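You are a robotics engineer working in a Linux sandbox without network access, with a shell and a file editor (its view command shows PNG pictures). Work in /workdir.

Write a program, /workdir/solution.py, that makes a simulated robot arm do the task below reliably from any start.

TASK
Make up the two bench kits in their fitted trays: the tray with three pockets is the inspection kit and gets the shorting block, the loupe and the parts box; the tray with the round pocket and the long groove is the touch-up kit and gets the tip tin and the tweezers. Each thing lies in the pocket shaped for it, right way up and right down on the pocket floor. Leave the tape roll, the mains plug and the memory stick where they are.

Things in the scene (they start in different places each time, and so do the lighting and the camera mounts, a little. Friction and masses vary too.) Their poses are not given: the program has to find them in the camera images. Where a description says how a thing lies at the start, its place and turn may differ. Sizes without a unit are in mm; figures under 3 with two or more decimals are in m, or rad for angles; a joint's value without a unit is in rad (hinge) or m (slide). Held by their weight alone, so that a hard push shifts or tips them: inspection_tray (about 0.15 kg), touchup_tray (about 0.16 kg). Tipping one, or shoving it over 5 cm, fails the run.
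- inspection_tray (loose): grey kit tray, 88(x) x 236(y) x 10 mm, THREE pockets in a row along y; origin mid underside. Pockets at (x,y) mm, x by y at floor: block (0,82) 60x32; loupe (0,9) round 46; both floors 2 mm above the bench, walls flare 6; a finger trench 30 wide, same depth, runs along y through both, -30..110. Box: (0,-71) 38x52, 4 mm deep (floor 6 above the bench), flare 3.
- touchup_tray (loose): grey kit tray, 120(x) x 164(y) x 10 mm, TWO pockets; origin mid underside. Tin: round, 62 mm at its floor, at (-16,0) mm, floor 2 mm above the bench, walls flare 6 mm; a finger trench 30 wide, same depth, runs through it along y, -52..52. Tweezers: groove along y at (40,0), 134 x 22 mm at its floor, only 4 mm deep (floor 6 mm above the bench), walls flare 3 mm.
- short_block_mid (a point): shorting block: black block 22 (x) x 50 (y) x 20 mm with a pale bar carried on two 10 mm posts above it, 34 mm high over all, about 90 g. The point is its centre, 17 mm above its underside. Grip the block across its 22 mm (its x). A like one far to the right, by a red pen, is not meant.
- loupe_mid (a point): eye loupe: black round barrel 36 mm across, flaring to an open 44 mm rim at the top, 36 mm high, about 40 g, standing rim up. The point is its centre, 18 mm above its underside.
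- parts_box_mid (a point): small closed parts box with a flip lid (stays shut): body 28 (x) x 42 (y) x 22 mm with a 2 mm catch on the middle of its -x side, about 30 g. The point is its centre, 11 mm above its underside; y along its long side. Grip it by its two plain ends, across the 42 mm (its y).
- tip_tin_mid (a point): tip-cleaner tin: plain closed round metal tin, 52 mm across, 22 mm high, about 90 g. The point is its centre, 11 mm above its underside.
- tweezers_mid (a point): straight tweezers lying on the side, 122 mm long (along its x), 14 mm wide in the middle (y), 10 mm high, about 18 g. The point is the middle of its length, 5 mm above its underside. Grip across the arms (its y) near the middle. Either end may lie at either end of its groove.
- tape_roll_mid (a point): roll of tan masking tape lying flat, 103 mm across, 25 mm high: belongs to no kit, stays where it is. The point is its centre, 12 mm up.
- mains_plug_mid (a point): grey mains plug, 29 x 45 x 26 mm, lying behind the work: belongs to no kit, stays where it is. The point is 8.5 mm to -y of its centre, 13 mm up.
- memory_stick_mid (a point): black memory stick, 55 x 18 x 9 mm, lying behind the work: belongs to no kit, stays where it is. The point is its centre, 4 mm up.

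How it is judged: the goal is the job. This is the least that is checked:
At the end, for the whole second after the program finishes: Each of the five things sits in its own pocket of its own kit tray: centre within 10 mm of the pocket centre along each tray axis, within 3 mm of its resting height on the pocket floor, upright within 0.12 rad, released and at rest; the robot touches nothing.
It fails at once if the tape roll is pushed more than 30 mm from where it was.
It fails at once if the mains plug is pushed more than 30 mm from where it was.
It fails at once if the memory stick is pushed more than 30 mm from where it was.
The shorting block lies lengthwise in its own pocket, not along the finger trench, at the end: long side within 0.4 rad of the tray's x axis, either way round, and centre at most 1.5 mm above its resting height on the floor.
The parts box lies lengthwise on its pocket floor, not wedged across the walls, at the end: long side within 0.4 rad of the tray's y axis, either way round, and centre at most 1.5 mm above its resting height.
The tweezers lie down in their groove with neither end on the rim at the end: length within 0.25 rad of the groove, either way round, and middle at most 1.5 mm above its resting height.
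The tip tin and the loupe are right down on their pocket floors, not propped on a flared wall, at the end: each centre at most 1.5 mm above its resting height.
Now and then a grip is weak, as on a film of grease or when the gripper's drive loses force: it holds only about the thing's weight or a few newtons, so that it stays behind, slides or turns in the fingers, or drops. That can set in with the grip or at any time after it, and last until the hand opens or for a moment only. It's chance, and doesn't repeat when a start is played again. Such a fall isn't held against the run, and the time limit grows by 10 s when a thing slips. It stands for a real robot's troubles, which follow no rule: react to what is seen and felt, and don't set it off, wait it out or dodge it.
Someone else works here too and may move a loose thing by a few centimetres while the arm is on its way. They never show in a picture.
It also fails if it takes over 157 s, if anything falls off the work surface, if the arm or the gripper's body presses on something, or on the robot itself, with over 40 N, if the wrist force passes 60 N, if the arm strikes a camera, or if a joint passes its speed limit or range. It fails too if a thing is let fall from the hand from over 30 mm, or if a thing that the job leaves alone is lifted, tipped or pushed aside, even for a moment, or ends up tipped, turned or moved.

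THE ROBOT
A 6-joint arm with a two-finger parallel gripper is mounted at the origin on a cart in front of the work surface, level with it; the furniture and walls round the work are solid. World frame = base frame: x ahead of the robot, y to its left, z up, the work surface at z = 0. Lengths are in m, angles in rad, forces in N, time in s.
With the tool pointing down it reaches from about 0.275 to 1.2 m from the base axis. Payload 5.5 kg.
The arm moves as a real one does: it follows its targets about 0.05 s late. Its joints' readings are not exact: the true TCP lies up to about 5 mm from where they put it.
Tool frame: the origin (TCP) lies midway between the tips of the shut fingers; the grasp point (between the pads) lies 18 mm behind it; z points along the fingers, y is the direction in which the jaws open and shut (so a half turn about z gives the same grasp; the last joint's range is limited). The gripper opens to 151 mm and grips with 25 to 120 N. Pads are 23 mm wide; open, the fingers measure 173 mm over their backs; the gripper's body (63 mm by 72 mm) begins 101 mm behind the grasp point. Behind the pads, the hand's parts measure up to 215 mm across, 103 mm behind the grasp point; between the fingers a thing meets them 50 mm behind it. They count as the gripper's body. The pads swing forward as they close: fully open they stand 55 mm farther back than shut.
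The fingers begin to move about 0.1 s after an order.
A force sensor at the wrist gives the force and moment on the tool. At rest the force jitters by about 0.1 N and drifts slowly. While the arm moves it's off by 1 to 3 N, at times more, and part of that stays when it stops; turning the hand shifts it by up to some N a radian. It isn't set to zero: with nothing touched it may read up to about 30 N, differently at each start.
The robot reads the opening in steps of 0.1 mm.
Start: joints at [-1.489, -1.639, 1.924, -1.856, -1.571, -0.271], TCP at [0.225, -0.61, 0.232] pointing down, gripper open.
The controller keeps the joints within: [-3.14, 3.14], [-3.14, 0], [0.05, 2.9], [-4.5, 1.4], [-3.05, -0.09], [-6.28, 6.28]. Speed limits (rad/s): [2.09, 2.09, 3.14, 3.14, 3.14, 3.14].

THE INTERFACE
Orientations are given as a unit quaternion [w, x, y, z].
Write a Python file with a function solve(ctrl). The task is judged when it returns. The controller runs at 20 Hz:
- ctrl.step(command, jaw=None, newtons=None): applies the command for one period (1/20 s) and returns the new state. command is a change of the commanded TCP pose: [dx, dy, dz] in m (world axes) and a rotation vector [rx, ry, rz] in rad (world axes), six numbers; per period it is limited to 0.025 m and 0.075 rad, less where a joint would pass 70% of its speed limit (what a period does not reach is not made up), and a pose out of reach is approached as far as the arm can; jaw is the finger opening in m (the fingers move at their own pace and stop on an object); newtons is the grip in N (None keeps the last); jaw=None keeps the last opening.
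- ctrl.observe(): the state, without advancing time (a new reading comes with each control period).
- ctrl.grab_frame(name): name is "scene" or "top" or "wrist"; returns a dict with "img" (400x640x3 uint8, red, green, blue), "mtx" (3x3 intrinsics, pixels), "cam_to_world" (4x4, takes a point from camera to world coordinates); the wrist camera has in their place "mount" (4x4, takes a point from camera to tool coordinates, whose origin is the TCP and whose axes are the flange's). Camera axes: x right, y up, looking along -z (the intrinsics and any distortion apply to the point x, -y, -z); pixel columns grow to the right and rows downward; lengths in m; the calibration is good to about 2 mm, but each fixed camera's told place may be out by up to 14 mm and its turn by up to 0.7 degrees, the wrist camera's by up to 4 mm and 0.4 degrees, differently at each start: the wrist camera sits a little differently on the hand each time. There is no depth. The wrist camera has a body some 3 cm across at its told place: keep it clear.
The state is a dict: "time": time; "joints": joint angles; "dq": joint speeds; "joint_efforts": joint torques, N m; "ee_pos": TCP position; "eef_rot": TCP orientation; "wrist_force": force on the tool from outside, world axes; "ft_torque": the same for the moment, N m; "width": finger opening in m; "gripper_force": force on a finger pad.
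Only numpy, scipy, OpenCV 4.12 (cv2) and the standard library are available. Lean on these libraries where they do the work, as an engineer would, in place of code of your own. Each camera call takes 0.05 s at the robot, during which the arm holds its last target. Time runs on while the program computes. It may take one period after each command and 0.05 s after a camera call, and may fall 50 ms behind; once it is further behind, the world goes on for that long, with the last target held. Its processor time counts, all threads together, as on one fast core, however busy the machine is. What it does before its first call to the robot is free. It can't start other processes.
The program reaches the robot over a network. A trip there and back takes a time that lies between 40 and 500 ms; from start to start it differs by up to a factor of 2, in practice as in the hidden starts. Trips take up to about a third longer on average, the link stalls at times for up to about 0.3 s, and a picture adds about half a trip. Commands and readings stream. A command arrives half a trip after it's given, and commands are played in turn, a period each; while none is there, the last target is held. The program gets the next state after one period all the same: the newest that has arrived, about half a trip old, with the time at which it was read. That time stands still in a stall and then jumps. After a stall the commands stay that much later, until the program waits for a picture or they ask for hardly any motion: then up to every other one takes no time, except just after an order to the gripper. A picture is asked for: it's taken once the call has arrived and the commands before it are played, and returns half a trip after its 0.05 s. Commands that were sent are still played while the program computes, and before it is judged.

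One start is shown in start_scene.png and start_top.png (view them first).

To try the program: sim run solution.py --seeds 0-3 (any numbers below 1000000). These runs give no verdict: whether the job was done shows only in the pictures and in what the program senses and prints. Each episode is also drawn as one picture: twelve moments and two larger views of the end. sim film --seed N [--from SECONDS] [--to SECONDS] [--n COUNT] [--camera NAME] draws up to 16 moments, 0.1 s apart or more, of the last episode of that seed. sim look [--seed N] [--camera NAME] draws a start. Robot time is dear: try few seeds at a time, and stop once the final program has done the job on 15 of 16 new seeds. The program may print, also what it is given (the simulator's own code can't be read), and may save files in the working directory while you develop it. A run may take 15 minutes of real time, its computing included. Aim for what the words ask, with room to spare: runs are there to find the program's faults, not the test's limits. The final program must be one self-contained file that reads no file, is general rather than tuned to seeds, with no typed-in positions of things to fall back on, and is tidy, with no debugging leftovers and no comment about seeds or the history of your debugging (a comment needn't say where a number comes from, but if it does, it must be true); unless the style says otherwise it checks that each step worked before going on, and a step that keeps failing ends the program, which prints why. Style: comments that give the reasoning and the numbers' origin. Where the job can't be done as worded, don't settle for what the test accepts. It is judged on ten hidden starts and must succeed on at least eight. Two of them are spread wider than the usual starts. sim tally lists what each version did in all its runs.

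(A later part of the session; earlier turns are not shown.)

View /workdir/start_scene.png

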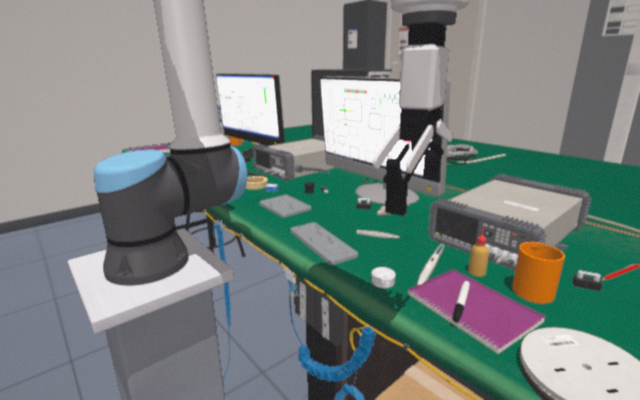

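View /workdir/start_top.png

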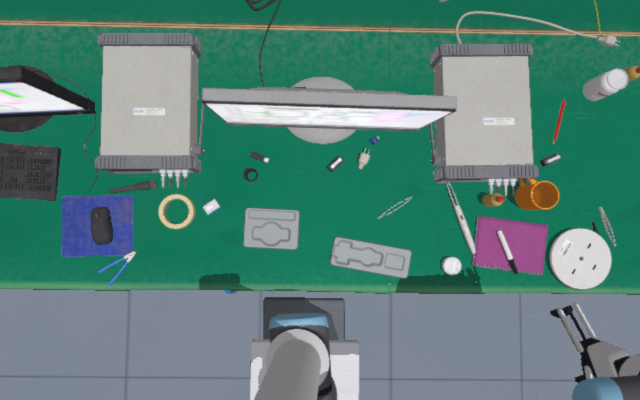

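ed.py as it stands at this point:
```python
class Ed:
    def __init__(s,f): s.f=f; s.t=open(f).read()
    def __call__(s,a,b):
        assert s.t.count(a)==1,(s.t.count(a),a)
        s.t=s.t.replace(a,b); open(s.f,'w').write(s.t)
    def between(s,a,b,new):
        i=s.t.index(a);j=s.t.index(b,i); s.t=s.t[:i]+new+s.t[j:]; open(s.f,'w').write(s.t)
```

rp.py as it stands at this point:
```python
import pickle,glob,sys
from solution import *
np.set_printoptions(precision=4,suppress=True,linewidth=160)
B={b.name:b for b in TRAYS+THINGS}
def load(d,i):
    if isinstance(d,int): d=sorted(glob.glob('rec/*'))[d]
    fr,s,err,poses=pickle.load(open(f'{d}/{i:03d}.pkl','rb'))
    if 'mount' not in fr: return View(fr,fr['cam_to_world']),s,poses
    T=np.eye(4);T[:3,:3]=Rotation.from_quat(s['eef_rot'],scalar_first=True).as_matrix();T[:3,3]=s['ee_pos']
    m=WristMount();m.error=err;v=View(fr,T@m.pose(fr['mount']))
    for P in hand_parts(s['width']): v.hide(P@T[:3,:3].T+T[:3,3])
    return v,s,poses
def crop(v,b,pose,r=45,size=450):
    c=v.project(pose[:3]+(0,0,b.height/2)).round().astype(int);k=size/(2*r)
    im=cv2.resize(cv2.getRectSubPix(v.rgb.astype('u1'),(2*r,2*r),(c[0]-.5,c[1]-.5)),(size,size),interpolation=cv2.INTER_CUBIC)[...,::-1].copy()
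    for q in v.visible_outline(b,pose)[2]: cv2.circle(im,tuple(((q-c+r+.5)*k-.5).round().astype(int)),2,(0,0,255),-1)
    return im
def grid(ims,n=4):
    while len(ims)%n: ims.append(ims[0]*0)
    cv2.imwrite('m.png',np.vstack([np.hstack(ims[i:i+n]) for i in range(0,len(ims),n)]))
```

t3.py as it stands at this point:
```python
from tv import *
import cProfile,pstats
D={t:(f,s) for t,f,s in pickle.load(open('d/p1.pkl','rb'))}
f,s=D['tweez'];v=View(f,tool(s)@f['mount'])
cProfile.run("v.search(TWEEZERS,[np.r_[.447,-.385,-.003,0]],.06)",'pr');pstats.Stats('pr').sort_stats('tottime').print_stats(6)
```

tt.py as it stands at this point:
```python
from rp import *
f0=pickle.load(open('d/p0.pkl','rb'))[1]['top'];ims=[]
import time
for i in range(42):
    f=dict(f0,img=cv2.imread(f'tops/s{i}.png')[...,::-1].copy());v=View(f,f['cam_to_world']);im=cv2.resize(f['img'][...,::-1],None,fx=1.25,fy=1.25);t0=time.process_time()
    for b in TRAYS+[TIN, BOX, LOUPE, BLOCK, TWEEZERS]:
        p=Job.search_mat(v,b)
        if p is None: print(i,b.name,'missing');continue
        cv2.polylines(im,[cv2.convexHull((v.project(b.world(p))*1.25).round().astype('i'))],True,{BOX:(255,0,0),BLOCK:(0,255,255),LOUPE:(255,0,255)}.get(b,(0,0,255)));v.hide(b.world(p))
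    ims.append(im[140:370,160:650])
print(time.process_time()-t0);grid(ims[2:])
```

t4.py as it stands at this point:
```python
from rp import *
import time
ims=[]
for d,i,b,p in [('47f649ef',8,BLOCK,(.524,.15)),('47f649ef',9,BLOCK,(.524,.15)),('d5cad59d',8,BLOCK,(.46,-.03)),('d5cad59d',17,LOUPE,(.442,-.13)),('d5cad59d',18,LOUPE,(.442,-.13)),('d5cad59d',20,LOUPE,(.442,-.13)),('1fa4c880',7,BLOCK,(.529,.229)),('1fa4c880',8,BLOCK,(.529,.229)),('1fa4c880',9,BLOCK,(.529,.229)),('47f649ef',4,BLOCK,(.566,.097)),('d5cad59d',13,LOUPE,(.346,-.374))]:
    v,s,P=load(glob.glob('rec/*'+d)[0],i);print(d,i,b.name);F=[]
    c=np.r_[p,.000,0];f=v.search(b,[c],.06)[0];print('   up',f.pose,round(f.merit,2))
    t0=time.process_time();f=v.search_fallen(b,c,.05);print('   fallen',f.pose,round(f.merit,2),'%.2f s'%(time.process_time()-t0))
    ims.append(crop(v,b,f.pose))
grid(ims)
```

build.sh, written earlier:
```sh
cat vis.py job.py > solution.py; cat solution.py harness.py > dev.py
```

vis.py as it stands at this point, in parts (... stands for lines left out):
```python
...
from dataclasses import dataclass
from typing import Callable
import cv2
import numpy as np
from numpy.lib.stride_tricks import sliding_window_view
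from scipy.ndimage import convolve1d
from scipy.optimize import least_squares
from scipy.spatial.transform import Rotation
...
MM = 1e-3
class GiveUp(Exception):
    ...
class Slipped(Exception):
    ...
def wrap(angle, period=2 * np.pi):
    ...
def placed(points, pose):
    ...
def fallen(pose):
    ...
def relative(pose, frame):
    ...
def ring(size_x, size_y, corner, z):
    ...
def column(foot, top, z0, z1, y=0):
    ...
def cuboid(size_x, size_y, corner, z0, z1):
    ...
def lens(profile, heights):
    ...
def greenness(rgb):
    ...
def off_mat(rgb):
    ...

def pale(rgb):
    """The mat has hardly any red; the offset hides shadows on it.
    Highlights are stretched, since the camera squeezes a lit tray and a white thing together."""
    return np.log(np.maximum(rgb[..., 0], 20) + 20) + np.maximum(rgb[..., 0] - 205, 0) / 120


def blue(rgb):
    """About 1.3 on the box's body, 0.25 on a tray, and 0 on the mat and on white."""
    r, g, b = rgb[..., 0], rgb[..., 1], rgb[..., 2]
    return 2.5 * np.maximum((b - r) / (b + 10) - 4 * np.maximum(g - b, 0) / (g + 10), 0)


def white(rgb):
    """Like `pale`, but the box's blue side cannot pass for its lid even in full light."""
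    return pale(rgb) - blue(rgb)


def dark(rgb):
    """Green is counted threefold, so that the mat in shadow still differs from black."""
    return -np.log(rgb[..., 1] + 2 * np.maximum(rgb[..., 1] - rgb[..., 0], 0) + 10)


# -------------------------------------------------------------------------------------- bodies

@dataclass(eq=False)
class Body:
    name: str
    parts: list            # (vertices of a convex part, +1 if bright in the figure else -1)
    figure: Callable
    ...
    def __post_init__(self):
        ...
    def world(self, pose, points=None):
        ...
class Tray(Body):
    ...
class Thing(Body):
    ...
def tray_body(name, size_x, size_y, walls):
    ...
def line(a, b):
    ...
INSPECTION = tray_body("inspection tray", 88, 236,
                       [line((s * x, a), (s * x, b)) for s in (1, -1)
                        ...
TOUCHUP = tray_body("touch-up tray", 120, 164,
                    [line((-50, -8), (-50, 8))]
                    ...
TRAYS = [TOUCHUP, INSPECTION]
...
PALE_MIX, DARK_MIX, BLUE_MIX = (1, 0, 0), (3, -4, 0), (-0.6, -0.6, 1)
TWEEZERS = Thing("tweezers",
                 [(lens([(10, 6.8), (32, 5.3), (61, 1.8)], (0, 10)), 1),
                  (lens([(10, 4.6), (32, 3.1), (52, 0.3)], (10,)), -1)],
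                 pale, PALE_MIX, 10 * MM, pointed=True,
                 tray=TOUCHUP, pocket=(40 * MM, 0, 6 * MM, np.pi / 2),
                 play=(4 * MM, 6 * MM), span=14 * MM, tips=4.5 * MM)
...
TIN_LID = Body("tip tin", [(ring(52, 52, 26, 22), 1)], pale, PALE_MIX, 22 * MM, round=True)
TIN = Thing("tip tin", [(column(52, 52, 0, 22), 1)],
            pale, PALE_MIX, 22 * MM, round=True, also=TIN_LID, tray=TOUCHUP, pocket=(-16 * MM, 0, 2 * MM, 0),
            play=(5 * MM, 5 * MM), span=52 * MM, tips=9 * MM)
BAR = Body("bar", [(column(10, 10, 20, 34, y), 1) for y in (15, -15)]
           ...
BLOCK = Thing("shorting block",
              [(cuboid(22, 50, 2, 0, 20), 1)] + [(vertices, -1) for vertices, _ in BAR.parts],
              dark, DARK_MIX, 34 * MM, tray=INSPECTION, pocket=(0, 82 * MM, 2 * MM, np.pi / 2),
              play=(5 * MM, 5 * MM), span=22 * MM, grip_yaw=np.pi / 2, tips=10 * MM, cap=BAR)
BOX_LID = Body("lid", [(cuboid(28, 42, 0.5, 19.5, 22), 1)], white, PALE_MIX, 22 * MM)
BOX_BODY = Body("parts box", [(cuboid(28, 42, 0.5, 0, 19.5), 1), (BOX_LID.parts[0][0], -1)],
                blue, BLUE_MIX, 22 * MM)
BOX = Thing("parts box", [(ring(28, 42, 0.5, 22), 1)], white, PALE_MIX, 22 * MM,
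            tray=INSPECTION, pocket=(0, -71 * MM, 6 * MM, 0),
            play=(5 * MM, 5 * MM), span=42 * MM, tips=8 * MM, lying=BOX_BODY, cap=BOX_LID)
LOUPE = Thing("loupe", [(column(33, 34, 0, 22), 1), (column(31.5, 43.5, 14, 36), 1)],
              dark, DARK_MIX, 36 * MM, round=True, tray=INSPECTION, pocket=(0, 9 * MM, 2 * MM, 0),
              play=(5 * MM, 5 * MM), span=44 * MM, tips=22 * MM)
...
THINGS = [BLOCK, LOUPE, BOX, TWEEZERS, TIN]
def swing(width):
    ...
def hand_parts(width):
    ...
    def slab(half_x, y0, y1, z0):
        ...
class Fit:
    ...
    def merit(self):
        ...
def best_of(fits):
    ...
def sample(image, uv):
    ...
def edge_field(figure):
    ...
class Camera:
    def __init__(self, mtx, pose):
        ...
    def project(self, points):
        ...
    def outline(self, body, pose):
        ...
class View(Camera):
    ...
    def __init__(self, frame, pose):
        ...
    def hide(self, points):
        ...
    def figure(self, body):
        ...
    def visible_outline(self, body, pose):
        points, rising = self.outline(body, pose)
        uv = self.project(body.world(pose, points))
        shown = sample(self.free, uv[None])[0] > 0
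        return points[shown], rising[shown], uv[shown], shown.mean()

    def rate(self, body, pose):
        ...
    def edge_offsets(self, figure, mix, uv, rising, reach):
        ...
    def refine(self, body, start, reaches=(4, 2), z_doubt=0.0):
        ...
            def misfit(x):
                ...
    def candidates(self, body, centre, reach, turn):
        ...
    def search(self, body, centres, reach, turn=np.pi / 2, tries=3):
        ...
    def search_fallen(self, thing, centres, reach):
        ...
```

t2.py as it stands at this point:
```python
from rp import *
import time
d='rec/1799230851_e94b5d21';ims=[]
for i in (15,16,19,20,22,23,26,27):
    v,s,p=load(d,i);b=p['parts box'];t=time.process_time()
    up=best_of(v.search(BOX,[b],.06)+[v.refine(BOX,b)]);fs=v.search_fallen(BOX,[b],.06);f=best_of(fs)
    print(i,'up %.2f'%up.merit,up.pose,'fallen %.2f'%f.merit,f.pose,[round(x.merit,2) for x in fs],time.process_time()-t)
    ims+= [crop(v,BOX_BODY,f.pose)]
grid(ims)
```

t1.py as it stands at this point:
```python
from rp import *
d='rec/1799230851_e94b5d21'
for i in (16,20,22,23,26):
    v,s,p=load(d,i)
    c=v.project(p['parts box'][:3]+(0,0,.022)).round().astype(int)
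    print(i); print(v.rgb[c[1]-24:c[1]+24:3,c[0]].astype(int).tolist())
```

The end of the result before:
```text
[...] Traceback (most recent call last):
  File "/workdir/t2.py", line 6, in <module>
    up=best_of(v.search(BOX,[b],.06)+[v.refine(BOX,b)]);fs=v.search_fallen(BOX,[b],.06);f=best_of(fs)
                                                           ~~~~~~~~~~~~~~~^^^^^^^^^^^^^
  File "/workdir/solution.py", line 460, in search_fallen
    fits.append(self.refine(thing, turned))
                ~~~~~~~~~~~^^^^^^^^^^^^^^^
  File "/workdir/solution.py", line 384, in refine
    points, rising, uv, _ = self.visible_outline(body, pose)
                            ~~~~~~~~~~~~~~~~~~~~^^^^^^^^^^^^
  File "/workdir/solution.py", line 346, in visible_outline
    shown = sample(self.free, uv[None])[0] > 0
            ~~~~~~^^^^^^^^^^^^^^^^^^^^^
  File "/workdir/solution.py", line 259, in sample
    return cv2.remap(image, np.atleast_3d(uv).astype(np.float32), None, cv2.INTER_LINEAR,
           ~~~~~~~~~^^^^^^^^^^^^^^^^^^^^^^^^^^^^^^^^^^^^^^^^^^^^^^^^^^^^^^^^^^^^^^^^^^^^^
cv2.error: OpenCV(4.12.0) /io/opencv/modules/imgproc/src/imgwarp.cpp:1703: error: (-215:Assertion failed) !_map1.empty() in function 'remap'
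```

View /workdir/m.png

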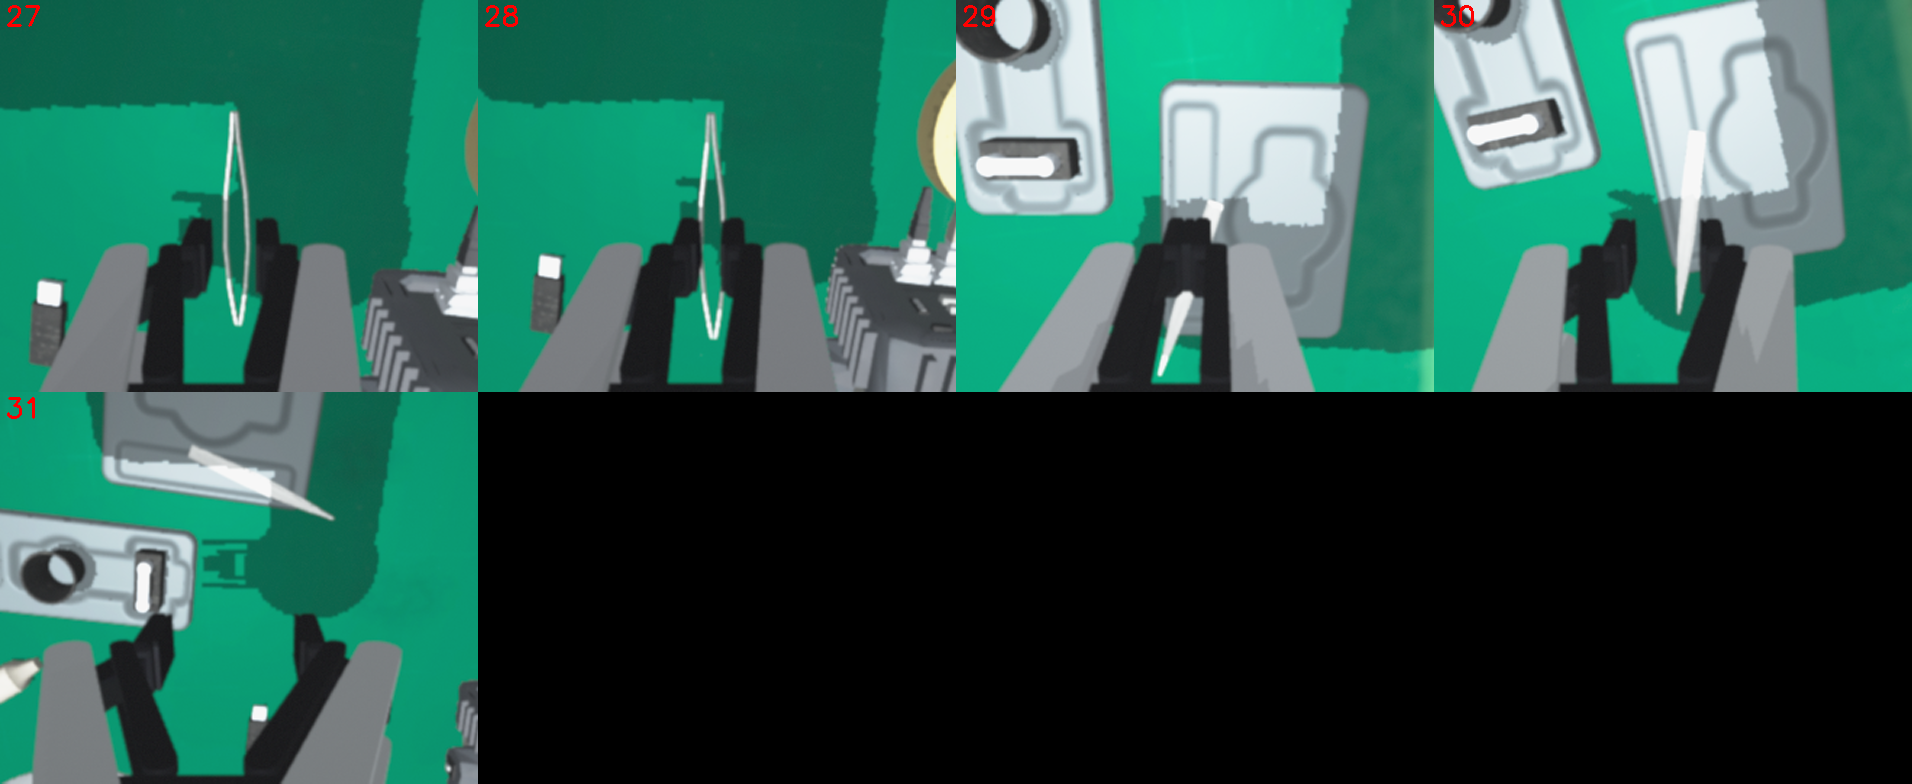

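```bash
cd /workdir && cat > e3.py <<'E'
from ed import Ed
r=Ed('vis.py')
r('''        shown = sample(self.free, uv[None])[0] > 0
''','''        if len(uv) == 0:  # from straight above, the box's lid hides all of its body
            return points, rising, uv, 0.0
        shown = sample(self.free, uv[None])[0] > 0
''')
E
python3 e3.py; sh build.sh; sed -i 's/,\[round(x.merit,2) for x in fs\]/,np.array([x.merit for x in fs]).round(2)/' t2.py; python3 t2.py
```

View /workdir/m.png

```text
15 up 0.98 [ 0.514   0.3443 -0.0022  1.3887] fallen 0.70 [ 0.5084  0.3528 -0.0022  2.9686  0.047  -0.001 ] [ 0.68  0.67  0.41  0.7   0.64 -0.02  0.49  0.34  0.35  0.34  0.44  0.09  0.39  0.36  0.41  0.37] 1.3494480429999998
16 up 0.99 [ 0.514   0.3443 -0.0022  1.3896] fallen 0.93 [ 0.5142  0.3444 -0.0022  4.5413 -0.0344 -0.0644] [ 0.73  0.69  0.41  0.42  0.68 -0.05  0.92  0.93  0.34  0.41  0.41  0.07  0.43  0.35  0.31  0.37] 1.615406428
19 up 0.61 [ 0.4545  0.1485 -0.0022 -3.358 ] fallen 0.81 [ 0.4612  0.1473 -0.0022 -3.3587  0.0533  0.9812] [0.52 0.13 0.47 0.19 0.8  0.07 0.8  0.08 0.81 0.05 0.5  0.13 0.81 0.12 0.12 0.81] 1.3728339199999997
20 up 0.56 [ 0.4514  0.1481  0.0027 -3.3644] fallen 0.80 [ 0.4595  0.1463  0.0027 -3.3668  0.0316  0.9628] [0.51 0.51 0.43 0.27 0.79 0.09 0.46 0.03 0.8  0.2  0.23 0.43 0.4  0.26 0.48 0.18] 1.6371129340000001
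22 up 0.92 [ 0.5351  0.0412 -0.0018 -3.371 ] fallen 0.46 [ 0.5399  0.0399 -0.0018 -3.3562  0.0288  1.7411] [ 0.27  0.26  0.43  0.    0.35  0.34  0.36  0.22  0.22  0.28  0.24  0.02  0.46  0.18 -0.05  0.07] 0.8055975770000003
23 up 0.82 [ 0.5348  0.0411 -0.0018 -3.3627] fallen 0.50 [ 0.5398  0.0397 -0.0018 -3.3519  0.0277  1.7466] [ 0.28  0.37  0.35  0.17  0.23  0.25  0.36  0.04  0.24  0.31  0.32  0.19  0.5   0.2  -0.01  0.04] 1.1986994630000005
26 up 0.53 [0.3757 0.1597 0.0036 1.2553] fallen 0.79 [ 0.4014  0.1322  0.0036 -3.3135  0.0249  1.7435] [ 0.73  0.16  0.4  -0.01  0.74  0.16  0.78  0.45  0.69  0.4   0.79  0.43  0.78  0.45  0.48  0.23] 0.8562014149999992
27 up 0.57 [ 0.4172  0.108   0.0036 -0.2352] fallen 0.84 [ 0.399   0.1327  0.0036 -3.3196  0.0083  1.6081] [0.52 0.25 0.42 0.02 0.83 0.84 0.77 0.81 0.84 0.81 0.81 0.84 0.81 0.84 0.48 0.45] 0.6441435860000002
```

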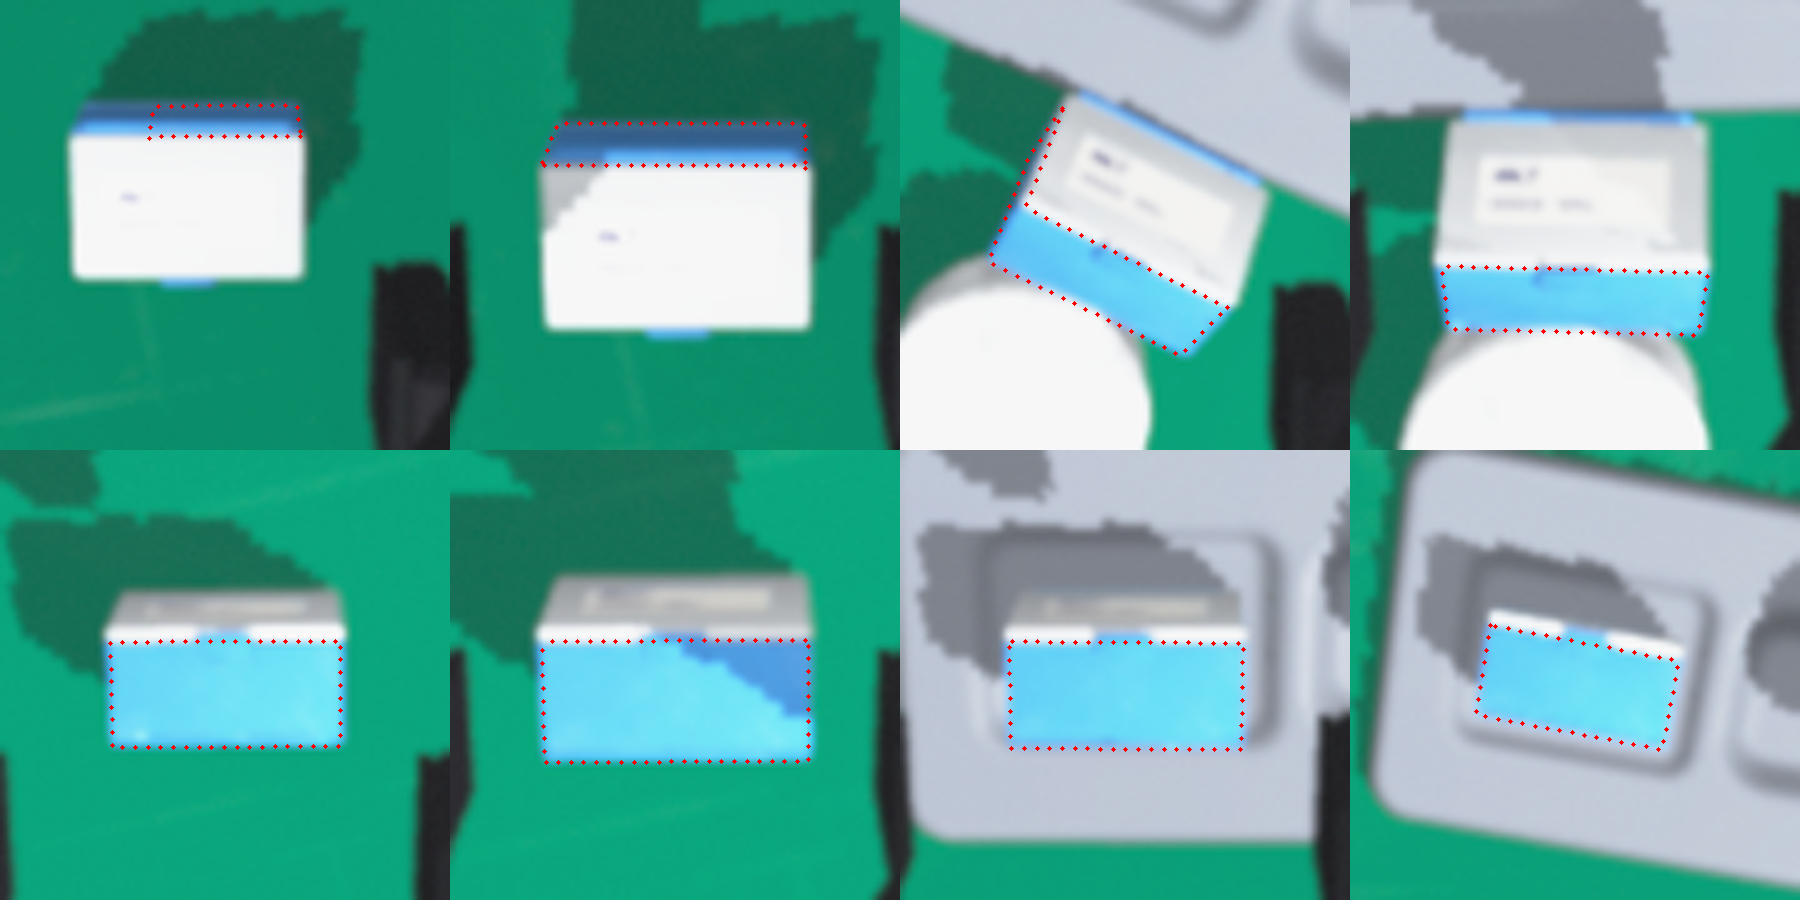

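```bash
cd /workdir && cat > e4.py <<'E'
from ed import Ed
r=Ed('vis.py')
r.between('def blue(rgb)','def dark(rgb)','''def white(rgb):
    """Like `pale`, less any excess of blue, so that the box's lit side cannot pass for its lid."""
    return pale(rgb[..., :1] - np.maximum(rgb[..., 2:] - rgb[..., :1], 0))


def blue(rgb):
    """1 on the box's body, about 0.25 on a tray, and 0 on the mat and on white."""
    r, g, b = rgb[..., 0], rgb[..., 1], rgb[..., 2]
    return np.clip(2.2 * np.minimum(b - r, 12 * (b - g) + 50) / (b + 10), 0, 1)


''')
E
python3 e4.py; sh build.sh; python3 t2.py | cut -c1-130
```

```text
15 up 0.99 [ 0.514   0.3443 -0.0022  1.3887] fallen 0.60 [ 0.513   0.345  -0.0022  4.5662 -0.1229 -0.0374] [ 0.58  0.6   0.35  0.3
16 up 0.99 [ 0.514   0.3443 -0.0022  1.3892] fallen 0.72 [ 0.5142  0.3444 -0.0022  1.4034  0.044   0.0676] [ 0.72  0.65  0.4   0.6
19 up 0.49 [ 0.4526  0.1489 -0.0022 -3.2197] fallen 0.87 [ 0.4612  0.1473 -0.0022 -3.3591  0.0528  0.9818] [0.52 0.08 0.58 0.57 0.
20 up 0.49 [ 0.4147  0.1107  0.0027 -3.3534] fallen 0.90 [ 0.4595  0.1463  0.0027 -3.3666  0.027   0.9634] [0.7  0.54 0.4  0.34 0.
22 up 0.41 [ 0.5351  0.0413 -0.0018 -3.366 ] fallen 0.67 [ 0.5399  0.0398 -0.0018 -3.3524  0.036   1.7435] [ 0.5   0.14  0.24 -0. 
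23 up 0.40 [ 0.5337  0.0413 -0.0018 -3.3684] fallen 0.68 [ 0.5391  0.0398 -0.0018 -3.3579  0.0259  1.6822] [0.49 0.07 0.24 0.   0.
26 up 0.49 [0.3747 0.1593 0.0036 1.3344] fallen 0.78 [0.4008 0.1324 0.0036 2.9588 0.0238 1.6824] [ 0.5   0.78  0.29 -0.    0.71  0
27 up 0.53 [ 0.4172  0.1081  0.0036 -0.237 ] fallen 0.84 [ 0.3989  0.1328  0.0036 -3.3204  0.008   1.6019] [ 0.49 -0.03  0.32  0.1
```

```bash
cd /workdir && cat > t3.py <<'E'
from rp import *
d='rec/1799230851_e94b5d21';ims=[]
for i in (22,23,26):
    v,s,p=load(d,i);b=p['parts box']
    f=best_of(v.search_fallen(BOX,[b],.06))
    for dz in (0,.003):
        g=v.refine(BOX,f.pose+(0,0,dz,0,0,0),(3,2));print(i,dz,g.score,v.rate(BOX_LID,g.pose).score,g.pose)
    pts,ri,uv,_=v.visible_outline(BOX_BODY,g.pose);fig,e=v.figure(BOX_BODY)
    print((sample(e,uv[None])[0]*ri).sum(1).round(1));print(v.edge_offsets(fig,BLUE_MIX,uv,ri,3)[0].round(1))
    c=uv.mean(0).astype(int);print(v.rgb[c[1],c[0]-30:c[0]-18].astype(int).tolist(),fig[c[1],c[0]-30:c[0]-18].round(2))
E
python3 t3.py
```

```text
22 0 0.7495461505640333 0.6094217994842602 [ 0.5402  0.0398 -0.0018 -3.3462  0.049   1.7663]
22 0.003 0.8311576752626582 0.5177985870012414 [ 0.5388  0.0402  0.0012 -3.3485  0.0452  1.73  ]
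[ 0.9  1.   1.   1.   1.   1.   1.   1.   0.9  0.9  0.9  0.9  0.9  1.   1.   1.   1.   1.   1.   1.   1.   1.   1.   1.   1.   1.   0.8  1.   0.5  0.3  0.3
  0.4  0.4  0.4 -0.1  0.9  1.   1.   1.   1.   1.   1.   0.8  0.3  0.3  0.3  0.8  1.   1.   1.   1.   1.   1. ]
[-0.7 -0.8 -0.8 -0.7 -0.8 -0.8 -0.8 -0.8  0.5 -0.  -0.2 -0.1 -0.1 -0.   0.   0.   0.   0.1 -0.  -0.1 -0.1 -0.1 -0.  -0.  -0.1 -0.   0.3 -0.6 -0.7 -0.7 -0.7
 -0.7 -0.8 -0.9 -1.1  0.1  0.3  0.2  0.2  0.2  0.1  0.1 -1.  -2.3 -2.3 -1.9 -0.9  0.1  0.1  0.2  0.4  0.3  0.3]
[[10, 165, 125], [10, 166, 125], [10, 165, 124], [10, 166, 125], [10, 165, 124], [14, 166, 134], [50, 175, 192], [85, 200, 243], [97, 211, 247], [101, 214, 247], [103, 215, 247], [103, 215, 247]] [0. 0. 0. 0. 0. 0. 1. 1. 1. 1. 1. 1.]
23 0 0.7189183627349025 0.5200805597101522 [ 0.5399  0.0396 -0.0018 -3.3481  0.0366  1.7519]
23 0.003 0.804090986051417 0.643067279586084 [ 0.5381  0.0402  0.0012 -3.3514  0.0272  1.7043]
[0.7 0.5 0.5 0.5 0.9 0.8 0.4 0.4 0.4 0.5 1.  1.  1.  0.8 0.8 0.8 0.8 0.9 0.9 0.9 0.9 0.9 1.  1.  1.  1.  1.  1.  1.  1.  0.9 1.  1.  1.  1.  0.6 0.4 0.4 0.5
 0.5 0.9 1.  1.  1.  1.  1.  1.  1.  0.9 0.4 0.4 0.3 0.4 0.9 1.  1.  1.  1.  1.  1.  1.  0.9]
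[-0.4 -0.4 -0.4 -0.4 -0.2 -0.2 -1.  -1.3 -1.1 -0.2 -0.1 -0.1 -0.1 -0.3 -0.2 -0.2 -0.2 -0.1 -0.1 -0.1 -0.   0.   0.   0.   0.1  0.1  0.1  0.1  0.2  0.   0.8
 -0.2 -0.4 -0.5 -0.6 -0.6 -0.6 -0.6 -0.6 -0.7 -0.1  0.1  0.1  0.1  0.   0.   0.1  0.  -0.7 -1.7 -1.6 -1.7 -1.9 -0.8  0.3  0.4  0.4  0.3  0.3  0.3  0.3  0.2]
[[10, 168, 127], [10, 168, 126], [10, 168, 129], [44, 177, 182], [85, 201, 243], [101, 214, 247], [103, 215, 247], [102, 215, 247], [104, 216, 247], [105, 217, 247], [105, 216, 247], [106, 217, 247]] [0. 0. 0. 1. 1. 1. 1. 1. 1. 1. 1. 1.]
26 0 0.8593121950168836 0.4524513992089205 [0.4016 0.1321 0.0036 2.9754 0.0386 1.759 ]
26 0.003 0.8929729011125692 0.5578301359554051 [0.4    0.1324 0.0066 2.9735 0.0324 1.7164]
[0.8 1.  1.  1.  1.  1.  1.  1.  0.9 1.  1.  1.  1.  1.  1.  1.  1.  1.  1.  1.  1.  1.  1.  1.  1.  1.  0.9 0.9 1.  1.  1.  1.  0.9 0.9 0.7 1.  1.  1.  1.
 1.  1.  1.  0.8 0.2 0.1 0.1 0.5 0.9 1.  1.  1.  1.  1.  1. ]
[-0.7 -0.8 -0.8 -0.9 -0.9 -0.7 -1.1 -0.9  0.2 -0.2 -0.2 -0.2 -0.3 -0.2 -0.1 -0.  -0.  -0.   0.1  0.1  0.1  0.   0.   0.   0.   0.   0.3 -0.4 -0.7 -0.5 -0.4
 -0.4 -1.  -1.  -1.  -0.   0.   0.1  0.1  0.1  0.2  0.1 -0.8 -2.1 -2.2 -2.1 -1.9 -0.   0.2  0.2  0.3  0.3  0.3  0.1]
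[[202, 211, 221], [206, 213, 223], [202, 210, 221], [197, 206, 218], [199, 208, 219], [205, 214, 224], [195, 214, 231], [157, 210, 243], [116, 208, 246], [101, 207, 247], [101, 209, 247], [99, 208, 247]] [0.18 0.16 0.18 0.2  0.19 0.18 0.33 0.75 1.   1.   1.   1.  ]
```

```bash
cd /workdir && cat > e5.py <<'E'
from ed import Ed
r=Ed('vis.py')
r.between('def blue(rgb)','def dark(rgb)','''def blue(rgb):
    """1 on the box's body, about 0.2 on a tray, and 0 on the mat and on white.  The clipping
    makes its edges too abrupt to be met by an outline a pixel off, hence the blur."""
    r, g, b = rgb[..., 0], rgb[..., 1], rgb[..., 2]
    excess = np.minimum(b - r, 12 * (b - g) + 50) / (b + 10)
    return cv2.GaussianBlur(np.clip(2.2 * excess, 0, 1), (0, 0), 0.9)


''')
E
python3 e5.py; sh build.sh; python3 t2.py | cut -c1-130; python3 tt.py
cat > t4.py <<'E'
# replay every recorded fit of box / fallen block with the new code and compare
from rp import *
import re,os
for d in sorted(glob.glob('rec/*'))[4:]:
    if not os.path.exists(d+'/log.txt'): continue
    best={}
    for l in open(d+'/log.txt'):
        m=re.search(r'#(\d+)\s+fit (parts box|shorting block) \[(.*?)\] sc (\S+) seen (\S+)',l)
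        if m and int(m[1])>1:
            k=(int(m[1]),m[2]);p=np.array(m[3].split(),float);sc=float(m[4])
            if (m[2]=='parts box' or len(p)>4) and sc>best.get(k,(0,))[0]: best[k]=(sc,p)
    out=[]
    for (i,n),(sc,p) in best.items():
        v,s,_=load(d,i);f=v.refine(B[n],p);out.append('%s%d %.2f>%.2f(%.1f)'%(n[0],i,sc,f.score,1e3*np.linalg.norm((f.pose-p)[:2])))
    print(d[-8:],' '.join(out))
E
python3 t4.py
```

View /workdir/m.png

```text
15 up 0.99 [ 0.514   0.3443 -0.0022  1.3887] fallen 0.74 [ 0.5142  0.3447 -0.0022  1.4255  0.1249  0.0447] [ 0.74  0.63  0.16  0.0
16 up 0.99 [ 0.514   0.3443 -0.0022  1.3892] fallen 0.70 [ 0.523   0.3498 -0.0022  6.0661 -0.069  -0.074 ] [ 0.67  0.69  0.4   0.7
19 up 0.49 [ 0.4526  0.1489 -0.0022 -3.2197] fallen 0.91 [ 0.4612  0.1473 -0.0022 -3.3583  0.053   0.9826] [0.55 0.14 0.57 0.56 0.
20 up 0.49 [ 0.4147  0.1107  0.0027 -3.3534] fallen 0.95 [ 0.4595  0.1463  0.0027 -3.3661  0.0302  0.9631] [0.74 0.73 0.43 0.35 0.
22 up 0.41 [ 0.5351  0.0413 -0.0018 -3.366 ] fallen 0.86 [ 0.538   0.0399 -0.0018 -3.3508  0.0705  1.5705] [ 0.61  0.86  0.3  -0. 
23 up 0.40 [ 0.5337  0.0413 -0.0018 -3.3684] fallen 0.80 [ 0.5393  0.0398 -0.0018 -3.3507  0.0358  1.695 ] [ 0.62  0.15  0.32 -0. 
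26 up 0.49 [0.3747 0.1593 0.0036 1.3344] fallen 0.83 [0.3997 0.1322 0.0036 2.9646 0.0655 1.6055] [ 0.73  0.42  0.32 -0.    0.7   0
27 up 0.53 [ 0.4172  0.1081  0.0036 -0.237 ] fallen 0.85 [ 0.4029  0.1321  0.0036 -0.1895 -0.0095  1.4305] [ 0.5  -0.03  0.28 -0.0
1.4529961380000032
d76fc0b2 p16 0.98>0.99(0.4) p17 0.98>0.99(0.1) p18 0.99>1.00(0.0) p19 0.98>0.99(0.0) p20 0.95>0.93(0.1) p32 0.93>0.95(0.0)
7b2af9a7 p16 0.98>0.98(0.1) p17 0.97>0.98(0.0) p18 0.99>0.99(0.0) p19 0.97>0.98(0.0) p20 0.86>0.87(0.1) p40 0.97>0.97(0.0)
05cef962 p16 0.98>0.98(0.1) p17 0.98>0.99(0.1) p18 0.98>0.99(0.0) p19 0.81>0.76(0.3) p20 0.78>0.77(0.3) p33 0.97>0.97(0.0)
f69124e5 p15 0.98>0.98(0.0) p16 0.98>0.99(0.0) p17 0.99>1.00(0.0) p18 0.81>0.81(0.1) p19 0.85>0.87(0.0) p20 0.88>0.89(0.0) p32 0.97>0.97(0.1)
1fa4c880 
47f649ef 
d5cad59d 
1fa4c880 s9 0.93>0.93(0.1) s10 0.94>0.94(0.0) p30 0.70>0.74(0.1) p31 0.70>0.42(0.5) p32 0.71>0.45(0.7) p33 0.99>1.00(0.0) p35 0.77>0.77(0.4) p36 0.74>0.42(0.3) p37 0.68>0.41(0.8) p38 0.77>0.80(0.1) p39 0.75>0.44(0.2) p40 0.70>0.43(0.6) p41 0.99>0.99(0.0) p42 0.98>0.99(0.0) p43 0.95>0.95(0.0) p56 0.93>0.93(0.0)
d5cad59d s8 0.91>0.93(0.4) s9 0.94>0.94(0.4) p28 0.77>0.80(0.0) p29 0.42>0.46(0.0) p30 0.69>0.74(0.0) p31 0.60>0.64(0.0) p32 0.65>0.72(0.0) p33 0.93>0.95(0.1) p34 0.75>0.79(0.0) p35 0.60>0.64(0.1) p36 0.68>0.73(0.0) p37 0.93>0.94(0.0) p38 0.75>0.79(0.1) p39 0.58>0.62(0.1) p40 0.67>0.72(0.0) p41 0.92>0.94(0.2) p42 0.74>0.78(0.0) p43 0.57>0.62(0.1) p44 0.67>0.73(0.0) p45 0.93>0.95(0.1) p46 0.70>0.76(0.1) p47 0.51>0.43(3.5) p48 0.68>0.72(0.5) p49 0.59>0.63(0.1) p50 0.67>0.74(0.0) p51 0.93>0.95(0.1) p52 0.75>0.79(0.1)
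47f649ef p26 0.73>0.75(0.0) p27 0.64>0.69(0.0) p28 0.73>0.76(0.1) p29 0.64>0.67(0.0) p30 0.71>0.74(0.0) p31 0.65>0.68(0.0) p32 0.70>0.73(0.0) p33 0.65>0.68(0.0) p34 0.70>0.73(0.0) p35 0.65>0.67(0.1) p36 0.70>0.74(0.1) p37 0.70>0.43(0.9) p38 0.57>0.61(0.1) p39 0.75>0.77(0.0) p40 0.61>0.64(0.0) p41 0.76>0.78(0.0)
a0ae61cc p25 0.76>0.83(0.2) p26 0.73>0.76(0.1) p27 0.96>0.98(0.1) p29 0.83>0.85(0.1) p30 0.70>0.74(0.2) p31 0.73>0.75(0.1) p32 0.39>0.36(0.4) p33 0.43>0.44(0.0) p34 0.75>0.76(0.5) p35 0.79>0.81(0.1) p36 0.80>0.82(0.0) p38 0.69>0.71(0.0) p39 0.65>0.71(0.8) p40 0.69>0.71(0.0) p41 0.68>0.71(0.3) p42 0.71>0.73(0.1) p43 0.48>0.50(0.2) p44 0.68>0.71(0.0) p45 0.46>0.43(1.3) p46 0.69>0.72(0.0)
e94b5d21 p15 0.99>0.99(0.0) p16 0.98>0.99(0.0) p17 0.99>0.99(0.0) p19 0.62>0.45(0.8) p20 0.57>0.48(0.1) p22 0.94>0.41(0.2) p23 0.81>0.40(1.0) p24 0.55>0.49(2.2) p25 0.43>0.46(0.0) p26 0.51>0.50(0.2) p27 0.68>0.67(0.1) p28 0.68>0.68(0.1) p29 0.72>0.73(0.1) p30 0.72>0.72(0.2) p31 0.72>0.72(0.0) p32 0.73>0.73(0.0) p33 0.67>0.68(0.0) p34 0.71>0.71(0.0) p35 0.72>0.72(0.1) p36 0.72>0.73(0.3) p37 0.76>0.76(0.2) p38 0.67>0.68(0.1) p39 0.72>0.72(0.1) p40 0.72>0.71(0.2) p41 0.71>0.71(0.3) p42 0.76>0.76(0.1) p43 0.67>0.68(0.1) p44 0.72>0.72(0.0) p45 0.72>0.72(0.2) p46 0.72>0.72(0.3) p47 0.76>0.76(0.2) p48 0.67>0.67(0.1)
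322ecab3 p15 0.98>0.98(0.1) p16 0.98>0.98(0.0) p17 0.98>0.99(0.0) p19 0.98>0.98(0.0) p20 0.98>0.98(0.1) p21 0.99>1.00(0.0) p22 0.98>0.99(0.0) p23 0.94>0.93(0.0) p53 0.81>0.82(0.1)
33e57964 p14 0.98>0.98(0.0) p15 0.98>0.99(0.0) p16 0.99>1.00(0.0) p18 0.89>0.89(0.1) p19 0.86>0.89(0.0) p21 0.98>0.98(0.0) p22 0.98>0.98(0.0) p23 0.99>0.99(0.0) p24 0.98>0.99(0.0) p25 0.96>0.96(0.0)
```

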